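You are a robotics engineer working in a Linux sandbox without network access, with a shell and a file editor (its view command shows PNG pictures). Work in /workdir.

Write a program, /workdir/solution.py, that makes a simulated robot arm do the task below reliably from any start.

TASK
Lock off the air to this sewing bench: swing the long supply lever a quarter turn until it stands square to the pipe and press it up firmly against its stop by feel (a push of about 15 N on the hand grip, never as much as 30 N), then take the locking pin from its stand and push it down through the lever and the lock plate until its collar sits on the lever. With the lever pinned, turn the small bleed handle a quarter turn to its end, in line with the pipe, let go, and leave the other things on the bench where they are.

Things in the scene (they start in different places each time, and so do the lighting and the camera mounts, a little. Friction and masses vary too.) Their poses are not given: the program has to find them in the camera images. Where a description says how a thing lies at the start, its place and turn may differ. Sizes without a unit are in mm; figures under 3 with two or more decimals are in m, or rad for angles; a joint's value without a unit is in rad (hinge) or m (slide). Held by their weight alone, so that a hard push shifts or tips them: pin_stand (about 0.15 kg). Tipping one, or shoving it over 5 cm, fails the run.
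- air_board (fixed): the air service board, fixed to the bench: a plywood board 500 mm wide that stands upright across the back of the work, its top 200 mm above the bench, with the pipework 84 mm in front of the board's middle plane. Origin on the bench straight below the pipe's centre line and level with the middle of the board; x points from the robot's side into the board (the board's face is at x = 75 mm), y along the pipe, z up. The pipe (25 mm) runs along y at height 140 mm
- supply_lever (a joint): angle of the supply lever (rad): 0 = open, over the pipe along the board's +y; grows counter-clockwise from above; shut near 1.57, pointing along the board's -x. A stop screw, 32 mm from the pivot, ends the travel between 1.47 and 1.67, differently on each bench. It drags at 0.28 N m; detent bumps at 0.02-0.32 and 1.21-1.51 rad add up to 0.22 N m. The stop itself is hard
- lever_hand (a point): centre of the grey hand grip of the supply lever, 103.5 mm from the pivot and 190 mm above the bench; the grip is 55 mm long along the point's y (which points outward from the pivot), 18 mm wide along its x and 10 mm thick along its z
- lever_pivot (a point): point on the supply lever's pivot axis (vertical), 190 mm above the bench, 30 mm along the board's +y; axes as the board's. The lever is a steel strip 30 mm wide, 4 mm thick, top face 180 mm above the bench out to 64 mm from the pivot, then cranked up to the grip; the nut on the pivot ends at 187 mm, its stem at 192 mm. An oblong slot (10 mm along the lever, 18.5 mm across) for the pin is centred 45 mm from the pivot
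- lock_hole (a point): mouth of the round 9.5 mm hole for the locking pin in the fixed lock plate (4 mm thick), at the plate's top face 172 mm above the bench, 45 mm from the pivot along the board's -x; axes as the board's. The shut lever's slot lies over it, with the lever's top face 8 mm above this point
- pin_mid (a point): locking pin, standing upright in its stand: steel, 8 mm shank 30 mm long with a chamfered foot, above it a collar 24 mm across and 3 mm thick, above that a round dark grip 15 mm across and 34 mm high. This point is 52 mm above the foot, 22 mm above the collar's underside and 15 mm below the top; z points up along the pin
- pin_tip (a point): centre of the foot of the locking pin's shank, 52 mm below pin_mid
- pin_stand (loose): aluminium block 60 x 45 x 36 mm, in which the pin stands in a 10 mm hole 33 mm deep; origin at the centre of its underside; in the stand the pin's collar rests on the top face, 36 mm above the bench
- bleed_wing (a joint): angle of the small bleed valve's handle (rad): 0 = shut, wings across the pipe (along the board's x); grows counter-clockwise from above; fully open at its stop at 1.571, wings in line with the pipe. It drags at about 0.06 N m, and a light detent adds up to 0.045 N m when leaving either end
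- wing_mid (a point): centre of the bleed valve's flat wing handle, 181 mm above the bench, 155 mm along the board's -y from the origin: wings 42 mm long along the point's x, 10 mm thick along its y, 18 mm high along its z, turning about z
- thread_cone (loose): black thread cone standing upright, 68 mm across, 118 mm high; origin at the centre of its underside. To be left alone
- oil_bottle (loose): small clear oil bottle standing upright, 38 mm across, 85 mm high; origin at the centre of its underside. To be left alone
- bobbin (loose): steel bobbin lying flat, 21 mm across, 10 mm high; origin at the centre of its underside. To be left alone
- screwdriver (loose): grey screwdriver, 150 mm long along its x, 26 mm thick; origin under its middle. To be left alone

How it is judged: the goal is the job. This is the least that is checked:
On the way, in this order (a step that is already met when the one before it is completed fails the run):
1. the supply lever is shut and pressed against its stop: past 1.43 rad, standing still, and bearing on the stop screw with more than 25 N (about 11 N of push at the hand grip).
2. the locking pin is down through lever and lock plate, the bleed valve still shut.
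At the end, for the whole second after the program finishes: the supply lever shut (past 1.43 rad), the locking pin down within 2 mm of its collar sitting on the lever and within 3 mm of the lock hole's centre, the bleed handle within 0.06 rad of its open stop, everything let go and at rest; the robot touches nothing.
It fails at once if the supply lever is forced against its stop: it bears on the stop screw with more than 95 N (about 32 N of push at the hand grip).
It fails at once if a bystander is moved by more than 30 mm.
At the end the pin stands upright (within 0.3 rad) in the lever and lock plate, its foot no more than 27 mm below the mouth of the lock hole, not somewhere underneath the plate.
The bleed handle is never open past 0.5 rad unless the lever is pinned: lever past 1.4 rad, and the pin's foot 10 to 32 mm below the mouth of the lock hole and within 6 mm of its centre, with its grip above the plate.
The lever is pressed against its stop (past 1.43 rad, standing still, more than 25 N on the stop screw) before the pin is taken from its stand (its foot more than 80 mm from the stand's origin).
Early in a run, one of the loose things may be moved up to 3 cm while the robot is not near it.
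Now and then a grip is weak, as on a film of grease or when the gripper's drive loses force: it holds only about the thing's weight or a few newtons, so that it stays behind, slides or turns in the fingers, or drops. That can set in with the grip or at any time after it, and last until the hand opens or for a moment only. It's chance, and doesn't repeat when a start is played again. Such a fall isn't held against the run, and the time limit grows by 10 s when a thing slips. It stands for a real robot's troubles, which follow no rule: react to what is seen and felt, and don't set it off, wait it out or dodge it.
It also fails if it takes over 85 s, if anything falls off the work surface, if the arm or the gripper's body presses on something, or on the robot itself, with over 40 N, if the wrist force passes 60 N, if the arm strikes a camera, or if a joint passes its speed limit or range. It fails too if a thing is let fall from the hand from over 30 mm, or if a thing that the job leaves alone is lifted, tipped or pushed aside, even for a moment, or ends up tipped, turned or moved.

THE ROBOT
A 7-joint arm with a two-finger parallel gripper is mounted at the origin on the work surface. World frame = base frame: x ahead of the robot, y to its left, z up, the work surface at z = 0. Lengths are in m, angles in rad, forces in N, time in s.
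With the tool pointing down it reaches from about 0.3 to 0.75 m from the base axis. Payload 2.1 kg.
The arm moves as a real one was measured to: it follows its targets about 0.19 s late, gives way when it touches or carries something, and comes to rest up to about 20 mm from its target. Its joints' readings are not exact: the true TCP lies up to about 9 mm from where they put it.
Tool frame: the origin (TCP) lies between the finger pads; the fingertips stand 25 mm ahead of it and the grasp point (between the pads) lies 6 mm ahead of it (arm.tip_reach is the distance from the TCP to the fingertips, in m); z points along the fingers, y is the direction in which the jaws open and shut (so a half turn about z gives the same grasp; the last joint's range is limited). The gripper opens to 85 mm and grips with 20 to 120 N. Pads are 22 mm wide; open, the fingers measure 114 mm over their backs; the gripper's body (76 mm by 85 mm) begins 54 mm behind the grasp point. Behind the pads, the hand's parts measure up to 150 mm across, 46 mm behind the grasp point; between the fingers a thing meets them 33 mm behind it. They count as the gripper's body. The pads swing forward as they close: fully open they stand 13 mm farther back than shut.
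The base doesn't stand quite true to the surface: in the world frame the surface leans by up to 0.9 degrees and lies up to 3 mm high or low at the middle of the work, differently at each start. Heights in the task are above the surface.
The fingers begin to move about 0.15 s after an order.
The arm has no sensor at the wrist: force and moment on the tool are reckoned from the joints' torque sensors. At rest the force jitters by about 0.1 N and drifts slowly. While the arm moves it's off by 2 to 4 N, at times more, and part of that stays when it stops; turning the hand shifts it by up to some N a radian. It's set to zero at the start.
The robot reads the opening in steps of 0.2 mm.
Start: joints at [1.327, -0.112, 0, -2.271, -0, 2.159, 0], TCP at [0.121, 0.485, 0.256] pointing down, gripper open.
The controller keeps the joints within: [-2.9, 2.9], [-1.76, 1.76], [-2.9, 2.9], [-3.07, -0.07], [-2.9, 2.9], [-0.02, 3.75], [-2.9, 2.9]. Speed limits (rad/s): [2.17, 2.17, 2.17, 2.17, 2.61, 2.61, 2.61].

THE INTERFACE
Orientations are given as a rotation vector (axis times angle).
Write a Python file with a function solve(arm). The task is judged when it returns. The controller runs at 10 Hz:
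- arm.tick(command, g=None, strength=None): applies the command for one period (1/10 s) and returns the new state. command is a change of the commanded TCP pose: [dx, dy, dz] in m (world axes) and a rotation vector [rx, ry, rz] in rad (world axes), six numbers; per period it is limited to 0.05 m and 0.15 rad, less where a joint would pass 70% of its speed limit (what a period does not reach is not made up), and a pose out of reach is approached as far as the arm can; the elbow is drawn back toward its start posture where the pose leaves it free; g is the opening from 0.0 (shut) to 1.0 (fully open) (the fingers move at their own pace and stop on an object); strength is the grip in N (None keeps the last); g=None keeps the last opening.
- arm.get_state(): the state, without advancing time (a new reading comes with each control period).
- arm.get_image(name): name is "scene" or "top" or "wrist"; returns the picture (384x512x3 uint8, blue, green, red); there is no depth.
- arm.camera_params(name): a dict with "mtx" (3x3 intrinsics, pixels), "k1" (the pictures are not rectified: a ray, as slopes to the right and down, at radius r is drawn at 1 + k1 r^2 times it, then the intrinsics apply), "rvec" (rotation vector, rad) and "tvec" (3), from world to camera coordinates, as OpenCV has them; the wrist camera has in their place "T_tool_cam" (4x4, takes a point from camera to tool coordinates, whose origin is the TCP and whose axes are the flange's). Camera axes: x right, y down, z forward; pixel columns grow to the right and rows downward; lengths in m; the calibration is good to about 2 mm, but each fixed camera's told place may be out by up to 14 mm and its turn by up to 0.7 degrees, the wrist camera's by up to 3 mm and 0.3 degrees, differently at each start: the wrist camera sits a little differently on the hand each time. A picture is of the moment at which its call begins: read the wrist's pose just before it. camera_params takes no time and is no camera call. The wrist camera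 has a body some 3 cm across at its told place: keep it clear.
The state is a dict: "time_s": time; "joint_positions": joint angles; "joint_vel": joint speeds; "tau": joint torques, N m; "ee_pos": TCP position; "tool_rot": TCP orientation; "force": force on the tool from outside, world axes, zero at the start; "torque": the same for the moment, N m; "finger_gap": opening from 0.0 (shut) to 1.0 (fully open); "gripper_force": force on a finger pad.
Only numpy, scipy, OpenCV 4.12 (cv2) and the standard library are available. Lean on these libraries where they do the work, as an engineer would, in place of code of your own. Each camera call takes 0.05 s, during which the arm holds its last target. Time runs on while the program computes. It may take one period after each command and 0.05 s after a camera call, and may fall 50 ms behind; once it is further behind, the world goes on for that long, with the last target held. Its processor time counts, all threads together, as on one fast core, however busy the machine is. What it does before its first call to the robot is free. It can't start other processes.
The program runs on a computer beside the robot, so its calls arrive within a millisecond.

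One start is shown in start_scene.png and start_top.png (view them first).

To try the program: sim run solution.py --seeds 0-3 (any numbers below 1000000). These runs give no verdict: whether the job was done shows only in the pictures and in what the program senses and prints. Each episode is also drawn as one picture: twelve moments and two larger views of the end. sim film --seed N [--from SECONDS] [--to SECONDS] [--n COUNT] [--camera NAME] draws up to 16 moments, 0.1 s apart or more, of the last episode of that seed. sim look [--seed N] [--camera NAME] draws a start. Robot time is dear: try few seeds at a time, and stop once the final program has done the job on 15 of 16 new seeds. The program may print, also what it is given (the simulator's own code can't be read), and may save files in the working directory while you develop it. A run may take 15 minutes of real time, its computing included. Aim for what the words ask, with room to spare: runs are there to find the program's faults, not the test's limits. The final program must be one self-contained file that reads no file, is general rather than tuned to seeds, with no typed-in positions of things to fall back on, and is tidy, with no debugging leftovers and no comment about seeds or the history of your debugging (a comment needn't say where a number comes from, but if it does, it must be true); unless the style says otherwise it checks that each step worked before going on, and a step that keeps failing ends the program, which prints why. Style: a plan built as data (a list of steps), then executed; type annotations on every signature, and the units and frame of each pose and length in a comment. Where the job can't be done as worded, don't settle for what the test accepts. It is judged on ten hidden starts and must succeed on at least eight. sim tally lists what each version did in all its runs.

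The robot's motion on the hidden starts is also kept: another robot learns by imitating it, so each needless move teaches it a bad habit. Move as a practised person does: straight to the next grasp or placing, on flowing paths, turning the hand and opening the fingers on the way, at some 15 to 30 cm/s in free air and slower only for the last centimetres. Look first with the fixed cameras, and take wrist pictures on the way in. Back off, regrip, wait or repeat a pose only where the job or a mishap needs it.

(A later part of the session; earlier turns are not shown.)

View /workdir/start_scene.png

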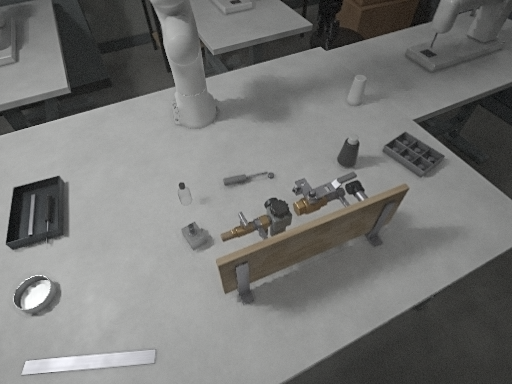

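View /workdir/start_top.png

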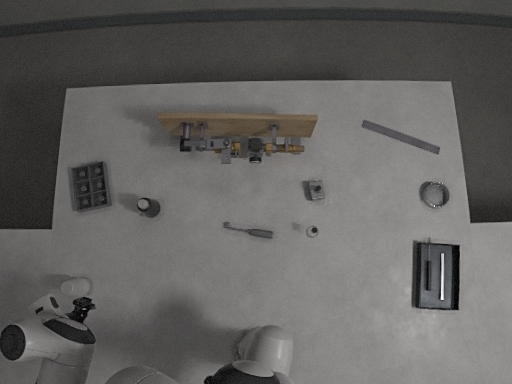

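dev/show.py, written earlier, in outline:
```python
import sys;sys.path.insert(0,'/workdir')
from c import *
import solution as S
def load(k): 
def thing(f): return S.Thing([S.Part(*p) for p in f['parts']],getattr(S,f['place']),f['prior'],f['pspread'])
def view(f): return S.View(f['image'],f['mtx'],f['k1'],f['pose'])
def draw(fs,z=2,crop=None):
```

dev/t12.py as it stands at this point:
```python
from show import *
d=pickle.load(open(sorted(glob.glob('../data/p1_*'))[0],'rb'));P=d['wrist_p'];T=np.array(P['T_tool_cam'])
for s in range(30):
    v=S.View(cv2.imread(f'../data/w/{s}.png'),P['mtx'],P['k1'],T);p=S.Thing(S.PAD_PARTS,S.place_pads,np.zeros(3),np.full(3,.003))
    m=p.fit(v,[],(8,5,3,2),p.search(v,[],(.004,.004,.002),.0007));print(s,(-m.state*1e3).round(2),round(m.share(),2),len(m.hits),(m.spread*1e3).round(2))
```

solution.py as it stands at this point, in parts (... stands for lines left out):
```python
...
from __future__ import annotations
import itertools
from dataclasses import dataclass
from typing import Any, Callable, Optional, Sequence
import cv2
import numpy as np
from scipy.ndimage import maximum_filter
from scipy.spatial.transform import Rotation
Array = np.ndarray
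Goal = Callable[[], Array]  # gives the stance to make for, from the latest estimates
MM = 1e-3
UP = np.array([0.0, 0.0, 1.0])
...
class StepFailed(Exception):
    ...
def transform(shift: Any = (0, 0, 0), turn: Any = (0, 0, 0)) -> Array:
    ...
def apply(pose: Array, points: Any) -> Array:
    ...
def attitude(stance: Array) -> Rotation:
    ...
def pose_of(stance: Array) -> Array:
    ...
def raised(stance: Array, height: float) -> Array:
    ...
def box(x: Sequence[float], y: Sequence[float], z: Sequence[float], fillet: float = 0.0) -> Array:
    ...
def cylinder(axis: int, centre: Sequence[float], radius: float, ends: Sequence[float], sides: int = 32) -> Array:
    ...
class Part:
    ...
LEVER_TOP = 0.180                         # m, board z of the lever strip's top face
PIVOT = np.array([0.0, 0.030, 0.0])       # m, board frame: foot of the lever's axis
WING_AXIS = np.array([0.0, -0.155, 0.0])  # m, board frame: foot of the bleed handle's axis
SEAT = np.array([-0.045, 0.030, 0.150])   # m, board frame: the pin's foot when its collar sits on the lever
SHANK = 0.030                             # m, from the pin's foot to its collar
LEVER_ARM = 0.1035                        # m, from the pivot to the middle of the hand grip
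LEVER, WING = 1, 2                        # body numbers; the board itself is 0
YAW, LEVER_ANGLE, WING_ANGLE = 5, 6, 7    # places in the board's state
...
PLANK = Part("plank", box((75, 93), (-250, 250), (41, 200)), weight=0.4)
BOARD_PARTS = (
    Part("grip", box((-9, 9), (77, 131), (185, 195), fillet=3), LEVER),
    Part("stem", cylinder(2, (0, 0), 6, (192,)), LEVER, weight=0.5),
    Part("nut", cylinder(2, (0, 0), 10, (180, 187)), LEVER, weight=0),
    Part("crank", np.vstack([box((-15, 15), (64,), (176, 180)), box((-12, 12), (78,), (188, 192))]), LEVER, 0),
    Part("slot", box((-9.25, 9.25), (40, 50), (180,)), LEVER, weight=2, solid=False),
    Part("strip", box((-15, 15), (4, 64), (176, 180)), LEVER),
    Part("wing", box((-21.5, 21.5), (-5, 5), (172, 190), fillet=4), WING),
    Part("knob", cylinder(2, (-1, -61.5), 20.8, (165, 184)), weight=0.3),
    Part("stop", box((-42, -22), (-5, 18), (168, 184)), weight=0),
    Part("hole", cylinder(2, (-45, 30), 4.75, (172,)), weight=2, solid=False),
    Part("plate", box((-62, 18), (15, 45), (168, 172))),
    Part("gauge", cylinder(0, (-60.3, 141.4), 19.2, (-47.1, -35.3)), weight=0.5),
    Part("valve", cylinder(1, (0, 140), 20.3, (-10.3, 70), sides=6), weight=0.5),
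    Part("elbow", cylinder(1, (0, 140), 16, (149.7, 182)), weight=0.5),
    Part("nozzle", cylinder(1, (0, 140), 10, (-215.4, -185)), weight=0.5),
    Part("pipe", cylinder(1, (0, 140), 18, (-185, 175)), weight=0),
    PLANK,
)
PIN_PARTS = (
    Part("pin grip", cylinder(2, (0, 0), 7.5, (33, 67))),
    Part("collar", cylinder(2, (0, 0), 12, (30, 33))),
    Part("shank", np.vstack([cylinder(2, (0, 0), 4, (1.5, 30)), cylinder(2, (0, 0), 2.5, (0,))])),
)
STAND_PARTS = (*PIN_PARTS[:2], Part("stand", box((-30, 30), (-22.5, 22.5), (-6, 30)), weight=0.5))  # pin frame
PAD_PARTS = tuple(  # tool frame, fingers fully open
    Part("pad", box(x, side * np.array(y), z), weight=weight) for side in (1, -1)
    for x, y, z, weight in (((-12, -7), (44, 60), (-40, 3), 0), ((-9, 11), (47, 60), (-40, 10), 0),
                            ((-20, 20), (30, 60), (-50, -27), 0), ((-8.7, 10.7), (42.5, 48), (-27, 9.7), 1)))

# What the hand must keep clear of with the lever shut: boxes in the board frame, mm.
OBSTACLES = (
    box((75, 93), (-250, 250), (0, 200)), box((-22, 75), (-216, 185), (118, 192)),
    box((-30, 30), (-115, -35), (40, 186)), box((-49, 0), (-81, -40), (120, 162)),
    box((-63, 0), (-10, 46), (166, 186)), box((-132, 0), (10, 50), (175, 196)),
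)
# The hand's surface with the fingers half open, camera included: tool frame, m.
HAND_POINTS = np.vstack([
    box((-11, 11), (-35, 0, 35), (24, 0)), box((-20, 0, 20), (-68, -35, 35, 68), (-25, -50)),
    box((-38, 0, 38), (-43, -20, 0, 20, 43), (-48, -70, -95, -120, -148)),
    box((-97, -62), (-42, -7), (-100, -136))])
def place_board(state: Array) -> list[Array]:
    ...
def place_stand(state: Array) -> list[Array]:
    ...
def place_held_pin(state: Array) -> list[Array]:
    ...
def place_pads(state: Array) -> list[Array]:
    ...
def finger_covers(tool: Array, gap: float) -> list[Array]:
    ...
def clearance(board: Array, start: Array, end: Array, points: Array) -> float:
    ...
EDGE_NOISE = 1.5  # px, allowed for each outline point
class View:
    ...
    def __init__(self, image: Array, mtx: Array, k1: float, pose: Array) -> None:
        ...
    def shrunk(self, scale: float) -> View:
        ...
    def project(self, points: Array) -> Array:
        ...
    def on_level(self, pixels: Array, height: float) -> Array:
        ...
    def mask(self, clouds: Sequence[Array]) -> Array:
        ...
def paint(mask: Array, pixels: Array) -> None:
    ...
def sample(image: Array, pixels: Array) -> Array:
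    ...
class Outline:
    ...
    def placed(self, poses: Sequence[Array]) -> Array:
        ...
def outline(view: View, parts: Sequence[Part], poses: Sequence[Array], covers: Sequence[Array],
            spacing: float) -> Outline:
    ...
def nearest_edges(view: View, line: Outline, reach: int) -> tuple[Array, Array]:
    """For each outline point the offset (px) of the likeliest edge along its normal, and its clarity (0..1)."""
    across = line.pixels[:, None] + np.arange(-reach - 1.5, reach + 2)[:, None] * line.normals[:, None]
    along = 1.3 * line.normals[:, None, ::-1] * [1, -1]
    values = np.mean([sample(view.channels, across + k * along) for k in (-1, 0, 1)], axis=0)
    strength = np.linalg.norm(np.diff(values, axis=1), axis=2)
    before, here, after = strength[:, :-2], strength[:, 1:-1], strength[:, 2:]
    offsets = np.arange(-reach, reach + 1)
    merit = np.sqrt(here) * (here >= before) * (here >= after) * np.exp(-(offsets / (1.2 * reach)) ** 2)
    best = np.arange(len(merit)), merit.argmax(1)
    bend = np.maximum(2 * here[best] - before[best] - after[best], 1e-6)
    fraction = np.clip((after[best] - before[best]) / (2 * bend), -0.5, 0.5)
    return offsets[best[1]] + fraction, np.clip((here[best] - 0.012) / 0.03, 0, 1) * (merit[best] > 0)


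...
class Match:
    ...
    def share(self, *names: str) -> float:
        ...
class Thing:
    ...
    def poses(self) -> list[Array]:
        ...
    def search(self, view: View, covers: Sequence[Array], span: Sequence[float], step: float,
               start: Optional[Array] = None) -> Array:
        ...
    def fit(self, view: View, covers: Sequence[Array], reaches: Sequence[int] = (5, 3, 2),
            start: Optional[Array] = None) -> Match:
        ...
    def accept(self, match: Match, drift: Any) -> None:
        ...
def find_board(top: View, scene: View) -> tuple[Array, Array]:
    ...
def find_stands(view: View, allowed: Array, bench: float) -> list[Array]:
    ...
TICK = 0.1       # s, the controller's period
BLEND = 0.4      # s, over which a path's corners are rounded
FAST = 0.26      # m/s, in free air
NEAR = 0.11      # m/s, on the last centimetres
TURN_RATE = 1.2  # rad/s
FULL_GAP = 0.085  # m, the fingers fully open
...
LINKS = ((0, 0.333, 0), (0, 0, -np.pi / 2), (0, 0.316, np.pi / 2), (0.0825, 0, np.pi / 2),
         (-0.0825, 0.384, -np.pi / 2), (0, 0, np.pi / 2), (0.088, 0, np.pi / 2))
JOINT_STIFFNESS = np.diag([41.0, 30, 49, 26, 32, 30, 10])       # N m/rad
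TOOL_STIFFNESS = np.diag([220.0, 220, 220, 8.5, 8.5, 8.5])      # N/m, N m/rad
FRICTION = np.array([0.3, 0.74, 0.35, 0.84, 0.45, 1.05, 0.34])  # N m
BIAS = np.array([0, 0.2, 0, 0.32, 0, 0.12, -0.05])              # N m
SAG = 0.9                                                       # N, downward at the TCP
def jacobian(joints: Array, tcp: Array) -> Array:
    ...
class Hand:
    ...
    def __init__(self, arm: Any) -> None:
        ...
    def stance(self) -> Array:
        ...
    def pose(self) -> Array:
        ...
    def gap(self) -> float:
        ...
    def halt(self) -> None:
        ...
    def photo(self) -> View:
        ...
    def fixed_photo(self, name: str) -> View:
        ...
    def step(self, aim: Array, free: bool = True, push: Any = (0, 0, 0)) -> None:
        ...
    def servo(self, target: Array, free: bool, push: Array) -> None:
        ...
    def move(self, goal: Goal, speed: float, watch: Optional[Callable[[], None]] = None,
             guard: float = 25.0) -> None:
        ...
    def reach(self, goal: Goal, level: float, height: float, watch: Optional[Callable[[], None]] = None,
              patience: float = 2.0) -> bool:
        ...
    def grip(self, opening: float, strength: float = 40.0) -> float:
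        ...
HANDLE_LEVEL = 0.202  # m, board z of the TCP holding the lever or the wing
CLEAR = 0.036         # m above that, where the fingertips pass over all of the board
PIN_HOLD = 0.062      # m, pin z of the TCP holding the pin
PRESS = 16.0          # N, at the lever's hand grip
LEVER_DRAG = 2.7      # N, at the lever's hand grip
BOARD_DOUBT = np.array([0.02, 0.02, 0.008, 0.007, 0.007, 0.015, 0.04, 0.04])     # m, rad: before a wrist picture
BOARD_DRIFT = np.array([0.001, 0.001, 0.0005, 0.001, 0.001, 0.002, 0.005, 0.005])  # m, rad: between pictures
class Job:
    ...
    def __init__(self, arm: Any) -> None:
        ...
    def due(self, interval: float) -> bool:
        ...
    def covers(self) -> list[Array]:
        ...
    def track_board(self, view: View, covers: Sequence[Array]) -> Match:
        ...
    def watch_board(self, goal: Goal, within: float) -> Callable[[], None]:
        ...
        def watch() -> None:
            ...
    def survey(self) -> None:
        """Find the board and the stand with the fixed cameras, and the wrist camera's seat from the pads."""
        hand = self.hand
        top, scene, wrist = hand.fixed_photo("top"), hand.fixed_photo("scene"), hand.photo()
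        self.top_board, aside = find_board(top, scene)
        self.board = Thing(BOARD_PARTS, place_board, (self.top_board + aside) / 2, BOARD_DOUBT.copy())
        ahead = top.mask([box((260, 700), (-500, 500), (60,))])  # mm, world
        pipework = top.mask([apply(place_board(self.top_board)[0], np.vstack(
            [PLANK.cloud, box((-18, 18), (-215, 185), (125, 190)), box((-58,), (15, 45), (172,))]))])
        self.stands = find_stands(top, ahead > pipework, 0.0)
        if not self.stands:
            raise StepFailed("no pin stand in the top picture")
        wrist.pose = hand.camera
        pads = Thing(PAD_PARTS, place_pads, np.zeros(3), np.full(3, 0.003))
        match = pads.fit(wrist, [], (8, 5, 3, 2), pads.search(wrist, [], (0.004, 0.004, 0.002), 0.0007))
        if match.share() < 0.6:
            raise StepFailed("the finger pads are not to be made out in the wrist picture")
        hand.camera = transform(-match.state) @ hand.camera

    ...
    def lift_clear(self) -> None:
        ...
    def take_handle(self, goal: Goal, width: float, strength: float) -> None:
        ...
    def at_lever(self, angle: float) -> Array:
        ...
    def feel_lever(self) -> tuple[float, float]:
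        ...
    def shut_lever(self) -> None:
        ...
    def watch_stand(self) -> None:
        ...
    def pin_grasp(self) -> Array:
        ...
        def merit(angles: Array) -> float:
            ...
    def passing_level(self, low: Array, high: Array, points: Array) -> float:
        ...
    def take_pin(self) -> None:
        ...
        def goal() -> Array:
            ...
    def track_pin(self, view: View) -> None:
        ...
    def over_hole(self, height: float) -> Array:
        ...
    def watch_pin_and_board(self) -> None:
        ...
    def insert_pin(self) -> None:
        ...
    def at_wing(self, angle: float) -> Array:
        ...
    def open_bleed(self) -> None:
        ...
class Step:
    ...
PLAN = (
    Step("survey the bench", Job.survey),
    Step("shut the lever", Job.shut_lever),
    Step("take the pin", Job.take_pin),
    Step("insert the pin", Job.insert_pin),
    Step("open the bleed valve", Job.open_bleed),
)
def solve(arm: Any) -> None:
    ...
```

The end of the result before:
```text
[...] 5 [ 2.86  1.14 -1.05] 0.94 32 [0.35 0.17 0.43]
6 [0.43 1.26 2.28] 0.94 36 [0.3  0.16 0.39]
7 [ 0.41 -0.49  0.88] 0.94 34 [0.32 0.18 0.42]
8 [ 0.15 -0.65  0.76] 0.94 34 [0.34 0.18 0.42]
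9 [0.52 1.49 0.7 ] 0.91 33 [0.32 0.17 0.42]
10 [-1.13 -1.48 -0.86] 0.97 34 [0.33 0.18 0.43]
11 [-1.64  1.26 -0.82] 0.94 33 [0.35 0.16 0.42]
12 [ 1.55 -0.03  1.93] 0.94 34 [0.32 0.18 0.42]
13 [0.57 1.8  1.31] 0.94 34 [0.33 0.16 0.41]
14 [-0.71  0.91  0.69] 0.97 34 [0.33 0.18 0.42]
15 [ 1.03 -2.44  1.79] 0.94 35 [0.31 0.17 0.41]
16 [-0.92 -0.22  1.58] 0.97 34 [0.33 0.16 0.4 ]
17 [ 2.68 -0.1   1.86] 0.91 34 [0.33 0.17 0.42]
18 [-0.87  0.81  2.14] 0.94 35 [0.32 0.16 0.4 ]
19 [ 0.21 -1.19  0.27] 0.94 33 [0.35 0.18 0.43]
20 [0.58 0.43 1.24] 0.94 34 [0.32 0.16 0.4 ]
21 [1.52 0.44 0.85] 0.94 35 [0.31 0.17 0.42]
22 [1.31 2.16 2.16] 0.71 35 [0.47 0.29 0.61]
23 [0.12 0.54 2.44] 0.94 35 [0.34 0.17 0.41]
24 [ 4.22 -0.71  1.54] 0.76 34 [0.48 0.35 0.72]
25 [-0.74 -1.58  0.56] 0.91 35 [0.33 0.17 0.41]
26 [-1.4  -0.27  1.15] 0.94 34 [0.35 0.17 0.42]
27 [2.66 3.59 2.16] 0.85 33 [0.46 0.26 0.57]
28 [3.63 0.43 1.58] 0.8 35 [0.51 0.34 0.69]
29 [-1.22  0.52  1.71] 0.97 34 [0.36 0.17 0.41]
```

```bash
cd /workdir/dev; cat > t12.py <<'E'
from show import *
d=pickle.load(open(sorted(glob.glob('../data/p1_*'))[0],'rb'));P=d['wrist_p'];T=np.array(P['T_tool_cam'])
V=[S.View(cv2.imread(f'../data/w/{s}.png'),P['mtx'],P['k1'],T) for s in range(30)]
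def parts(x,y0,y1,z0):
    o=[]
    for sd in(1,-1):
        o+=[S.Part('side',np.vstack([S.box((x,),sd*np.array([y0,y1]),(z0,7)),S.box((-8.7,),sd*np.array([y0,y1]),(9.7,))])),
            S.Part('h',S.box((-9,11),sd*np.array([47,60]),(-40,5)),weight=0),S.Part('h',S.box((-20,20),sd*np.array([30,60]),(-50,-30)),weight=0),S.Part('pad',S.box((-8.7,10.7),sd*np.array([42.5,48]),(-27,9.7)))]
    return o
def run(pa,sel):
    R=[]
    for s in sel:
        v=V[s];p=S.Thing(pa,S.place_pads,np.zeros(3),np.full(3,.003))
        m=p.fit(v,[],(5,3,2),p.search(v,[],(.004,.004,.002),.0007));R.append(m)
    return R
for a in [(-10.9,43.7,49,-27.5),(-10.9,44,49.5,-27),(-10.9,43.7,48.5,-26),(-10.5,44,49,-26),(-10.5,44,49,-25)]:
    R=run(parts(*a),range(30));print(a,np.mean([m.share() for m in R]),np.min([m.share() for m in R]),np.mean([m.state for m in R],0)*1e3,np.std([m.state for m in R],0)*1e3)
pa=parts(-10.5,44,49,-26);R=run(pa,range(30));print(np.array([np.r_[-m.state*1e3,m.share()] for m in R]).round(2)[[0,1,2,3,4,5,22,24,27,28]])
mont([draw([dict(image=V[s].image,mtx=V[s].mtx,k1=V[s].k1,pose=T,parts=[(p.name,p.cloud,p.body,p.weight,p.solid) for p in pa],place='place_pads',prior=0,pspread=0,state=R[s].state,covers=[],t=0,share=R[s].share())],4,(0,255,370,384)) for s in(2,22,24)],1)
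E
python3 t12.py
```

View /tmp/a.png

```text
(-10.9, 43.7, 49, -27.5) 0.755299175334901 0.6484375 [-0.2065 -0.082  -0.7636] [1.2548 1.1305 1.1944]
(-10.9, 44, 49.5, -27) 0.738182554003279 0.6692913385826772 [ 0.3415  0.0851 -0.5032] [1.3046 1.1274 1.2398]
(-10.9, 43.7, 48.5, -26) 0.7817841565371526 0.7086614173228346 [-0.6819 -0.3009 -2.1392] [1.2518 1.1198 1.1694]
(-10.5, 44, 49, -26) 0.8507199194592406 0.7538461538461538 [-0.41   -0.0912 -1.3328] [1.2524 1.1245 1.1168]
(-10.5, 44, 49, -25) 0.8344708456298885 0.7580645161290323 [-0.4079 -0.0989 -0.9964] [1.2409 1.1293 1.1953]
[[-0.74  1.35  1.76  0.87]
 [-0.47 -1.66  1.43  0.87]
 [-1.34  0.63  0.8   0.81]
 [ 1.07  0.42  2.26  0.91]
 [ 1.21  0.37 -1.29  0.83]
 [ 3.01  0.96  0.14  0.83]
 [-0.53  0.7   0.24  0.83]
 [ 2.8  -1.86 -0.26  0.87]
 [ 0.83  1.99  0.2   0.86]
 [ 1.91 -0.99 -0.77  0.9 ]]
```

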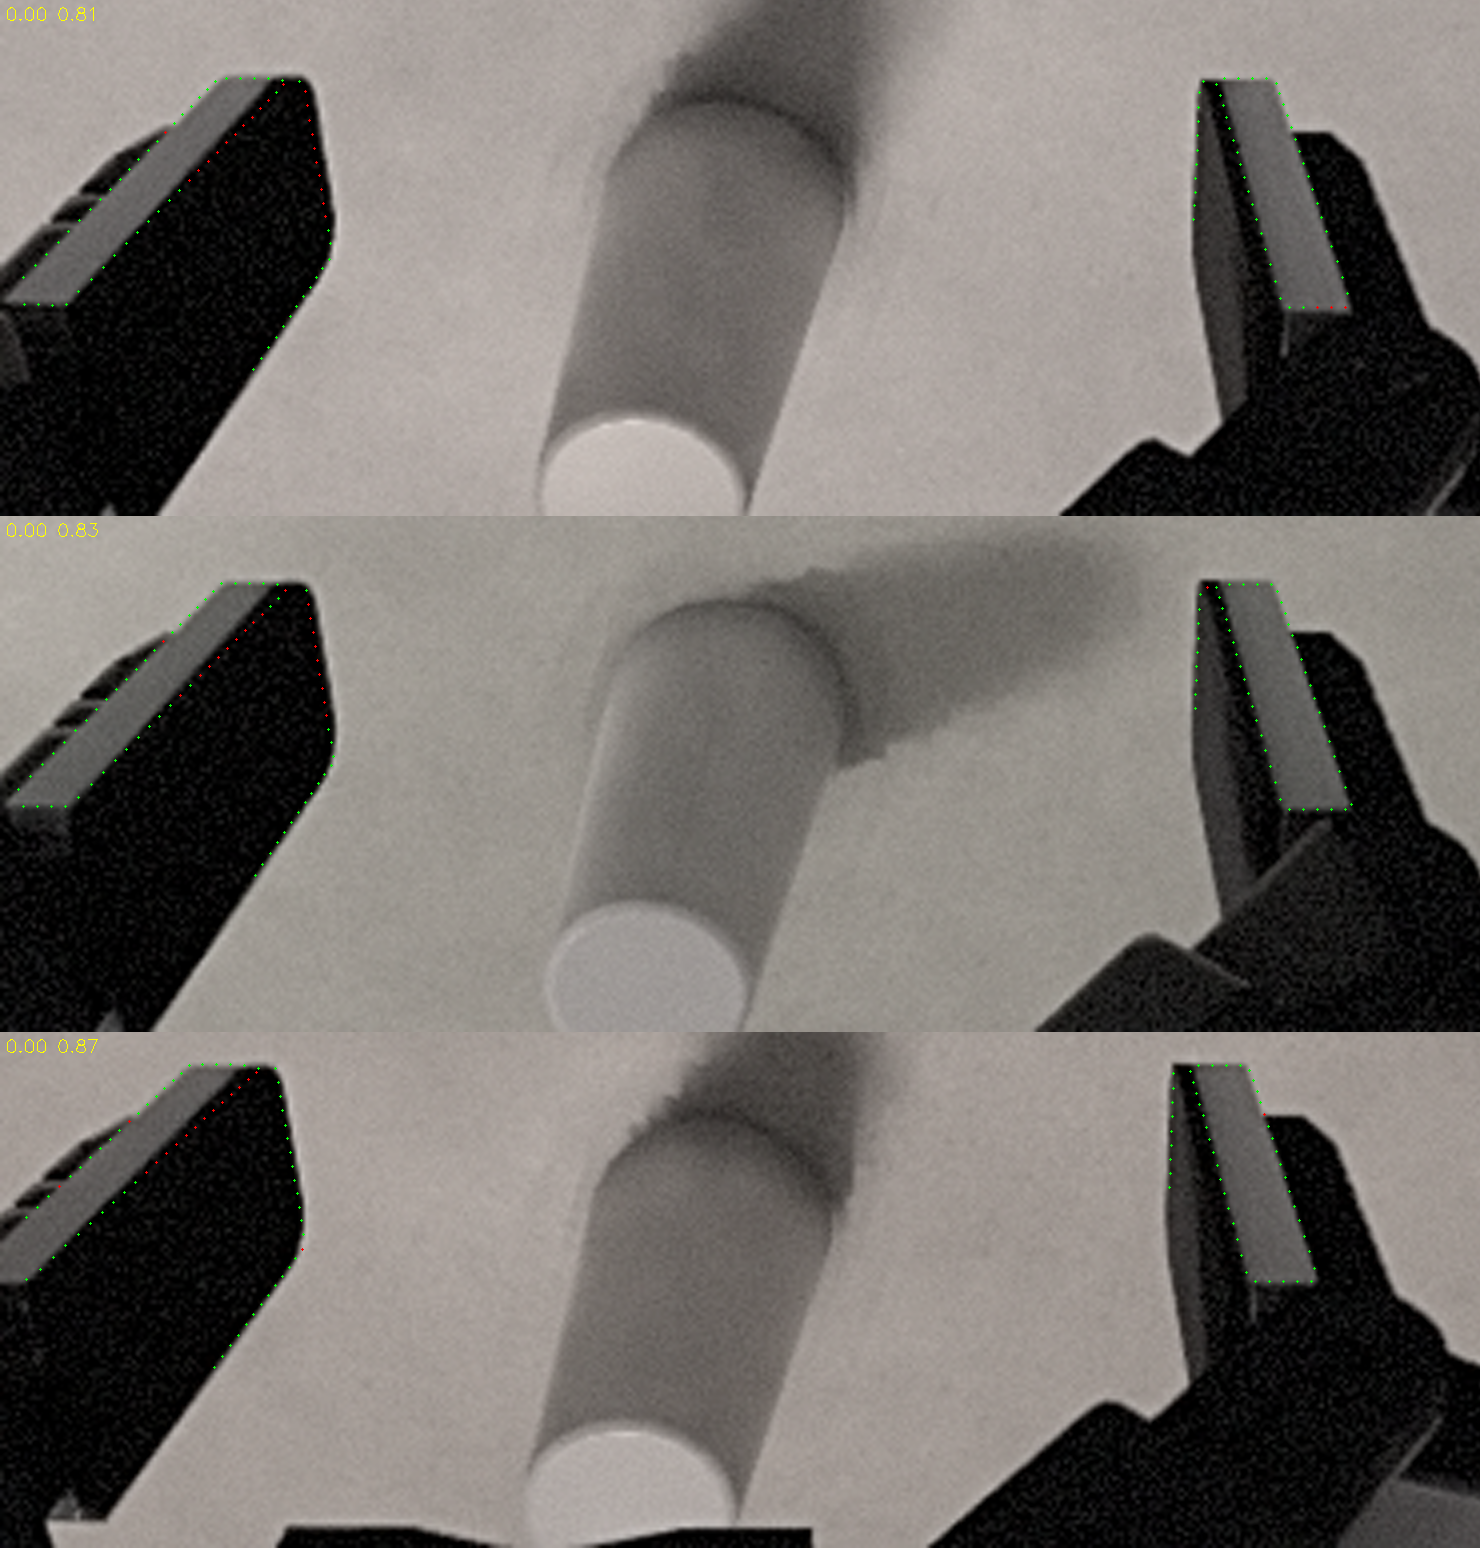

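```bash
cd /workdir; python3 - <<'E'
s=open('solution.py').read()
s=s.replace("""    strength = np.linalg.norm(np.diff(values, axis=1), axis=2)
""","""    grey = np.exp(values[..., 0])
    strength = np.hypot(np.diff(grey), np.diff(grey * values[..., 1])) / grey.mean(1, keepdims=True)
""")
open('solution.py','w').write(s)
E
cd dev; cat > t13.py <<'E'
from show import *
from scipy.optimize import minimize
d=pickle.load(open(sorted(glob.glob('../data/p1_*'))[0],'rb'));P=d['wrist_p'];T=np.array(P['T_tool_cam'])
V=[S.View(cv2.imread(f'../data/w/{s}.png'),P['mtx'],P['k1'],T) for s in range(30)]
def parts(x,y0,y1,z0,xn,xf,zt):
    o=[]
    for sd in(1,-1):
        o+=[S.Part('side',np.vstack([S.box((x,),sd*np.array([y0,y1]),(z0,)),S.box((xn,),sd*np.array([y0,y1]),(zt,))])),
            S.Part('h',S.box((-9,11),sd*np.array([47,60]),(-40,5)),weight=0),S.Part('h',S.box((-20,20),sd*np.array([30,60]),(-50,-30)),weight=0),S.Part('pad',S.box((xn,xf),sd*np.array([42.5,48]),(-27,zt)))]
    return o
a=np.array([-10.5,44,49,-26,-8.7,10.7,9.7]);pa=parts(*a);X=[]
for v in V:
    p=S.Thing(pa,S.place_pads,np.zeros(3),np.full(3,.003));X.append(p.fit(v,[],(5,3,2),p.search(v,[],(.004,.004,.002),.0007)).state)
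X=np.array(X)
for it in range(12):
    pa=parts(*a);rows=[];b=[]
    for i,v in enumerate(V):
        f=lambda pa_,x:S.outline(v,pa_,S.place_pads(x),[],3.5)
        l=f(pa,X[i]);o,c=S.nearest_edges(v,l,2);w=np.sqrt(c)/(1+o**2);A=np.zeros((len(o),7+90))
        for k in range(3):A[:,7+3*i+k]=((v.project(l.points+X[i]+np.eye(3)[k]*1e-3)-l.pixels)*l.normals).sum(1)
        for k in range(7):
            pb=parts(*(a+np.eye(7)[k]*.05))
            for p0,p1 in zip(pa,pb):
                m=(l.names==p0.name)&(np.sign(l.points[:,1])==np.sign(p0.cloud[0,1]))
                if m.any():
                    sup=lambda cl:(v.project(cl+X[i])@l.normals[m].T).max(0);A[m,k]=(sup(p1.cloud)-sup(p0.cloud))/.05
        rows.append(A*w[:,None]);b.append(o*w)
    rows.append(np.c_[np.zeros((90,7)),np.eye(90)*.4]);b.append(-X.ravel()*1e3*.4)
    rows.append(np.c_[np.zeros((3,7)),np.tile(np.eye(3),30)*.15]);b.append(-X.sum(0)*1e3*.15)
    dx=np.linalg.lstsq(np.vstack(rows),np.concatenate(b),rcond=None)[0];a+=dx[:7];X+=dx[7:].reshape(-1,3)*1e-3
print(a,X.mean(0)*1e3)
pa=parts(*a);R=[]
for v in V:
    p=S.Thing(pa,S.place_pads,np.zeros(3),np.full(3,.003));R.append(p.fit(v,[],(5,3,2),p.search(v,[],(.004,.004,.002),.0007)))
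print(np.array([np.r_[-m.state*1e3,m.share()] for m in R]).round(2))
E
python3 t13.py
```

```text
[-11.0028  44.37    49.4774 -27.7677  -8.0944  11.406    9.9231] [-0.5398  0.0607 -0.2736]
[[-0.58  1.14  0.93  0.74]
 [-0.36 -1.84  0.4   0.79]
 [-1.26  0.57 -0.45  0.72]
 [ 1.15  0.27  1.21  0.75]
 [ 1.32  0.25 -2.45  0.69]
 [ 3.    0.91 -1.32  0.69]
 [ 0.8   1.14  2.06  0.75]
 [ 0.77 -0.63  0.49  0.73]
 [ 0.28 -0.88  0.28  0.76]
 [ 0.88  1.4   0.55  0.68]
 [-0.97 -1.69 -1.36  0.78]
 [-1.49  1.05 -1.05  0.7 ]
 [ 2.01 -0.07  1.64  0.75]
 [ 0.86  1.68  1.01  0.68]
 [-0.35  0.9   0.52  0.7 ]
 [ 1.47 -2.53  1.63  0.75]
 [-0.63 -0.36  1.3   0.72]
 [ 2.87 -0.39  1.24  0.71]
 [-0.66  0.63  1.86  0.7 ]
 [ 0.41 -1.44 -0.34  0.74]
 [ 0.99  0.35  1.07  0.77]
 [ 1.79  0.29  0.41  0.69]
 [-0.43  0.58 -0.91  0.75]
 [ 0.43  0.44  2.08  0.7 ]
 [ 3.01 -2.07 -1.11  0.75]
 [-0.45 -1.66  0.31  0.76]
 [-1.24 -0.44  0.89  0.71]
 [ 0.9   1.97 -0.93  0.68]
 [ 2.17 -1.1  -1.5   0.64]
 [-0.9   0.48  1.45  0.77]]
```

```bash
cd /workdir/dev; sed -i 's/def parts(x,y0,y1,z0,xn,xf,zt):/def parts(z1,y0,y1,z0,xn,xf,zt):/; s/S.box((x,),sd\*np.array(\[y0,y1\]),(z0,))/S.box((-xf,),sd*np.array([y0,y1]),(z0,z1))/; s/a=np.array(\[-10.5,/a=np.array([6,/' t13.py; python3 t13.py | head -12
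```

```text
[  5.7009  44.4215  49.0143 -27.6552  -8.7565  10.7918   9.5177] [-0.0051  0.0056  0.0386]
[[-1.07  1.19  0.75  0.87]
 [-0.89 -1.76 -0.    0.89]
 [-1.79  0.58 -0.82  0.89]
 [ 0.75  0.3   0.84  0.89]
 [ 0.86  0.27 -2.67  0.9 ]
 [ 2.62  0.87 -1.77  0.9 ]
 [ 0.28  1.19  1.68  0.88]
 [ 0.28 -0.61  0.11  0.93]
 [-0.25 -0.86 -0.07  0.83]
 [ 0.31  1.41  0.15  0.9 ]
 [-1.49 -1.62 -1.78  0.89]
```

```bash
cd /workdir; python3 - <<'E'
s=open('solution.py').read()
a=s.index("PAD_PARTS = ");b=s.index("# What the hand must")
s=s[:a]+'''PAD_PARTS = tuple(  # tool frame, fingers fully open
    Part(part.name, part.cloud * [1, side, 1], weight=part.weight) for side in (1, -1) for part in (
        Part("pad side", np.vstack([box((-10.8,), (44.4, 49), (-27.7, 5.7)), box((-8.8,), (44.4, 49), (9.5,))])),
        Part("finger", box((-9, 11), (47, 60), (-40, 5)), weight=0),
        Part("knuckle", box((-20, 20), (30, 60), (-50, -30)), weight=0),
        Part("pad", box((-8.8, 10.8), (42.5, 48), (-27, 9.5)))))

'''+s[b:]
s=s.replace("pads.fit(wrist, [], (8, 5, 3, 2), pads.search(","pads.fit(wrist, [], start=pads.search(")
open('solution.py','w').write(s)
E
sim run dev/run.py --seeds 0
```

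```text
seed 0: ran (14.3 s)
  peaks (forces smoothed over 0.04 s; joint_speed as a share of its limit): {'wrist_N': 25.94, 'joint_speed': 0.47}
  printed:
    lever at 1.48 rad, pressed with 19.8 N
    insert the pin the pin is gone from the fingers
    /workdir/data/r_22109909.pkl
seed 0 drawn, picture: /workdir/pics/film_5_0.png
1 run
```

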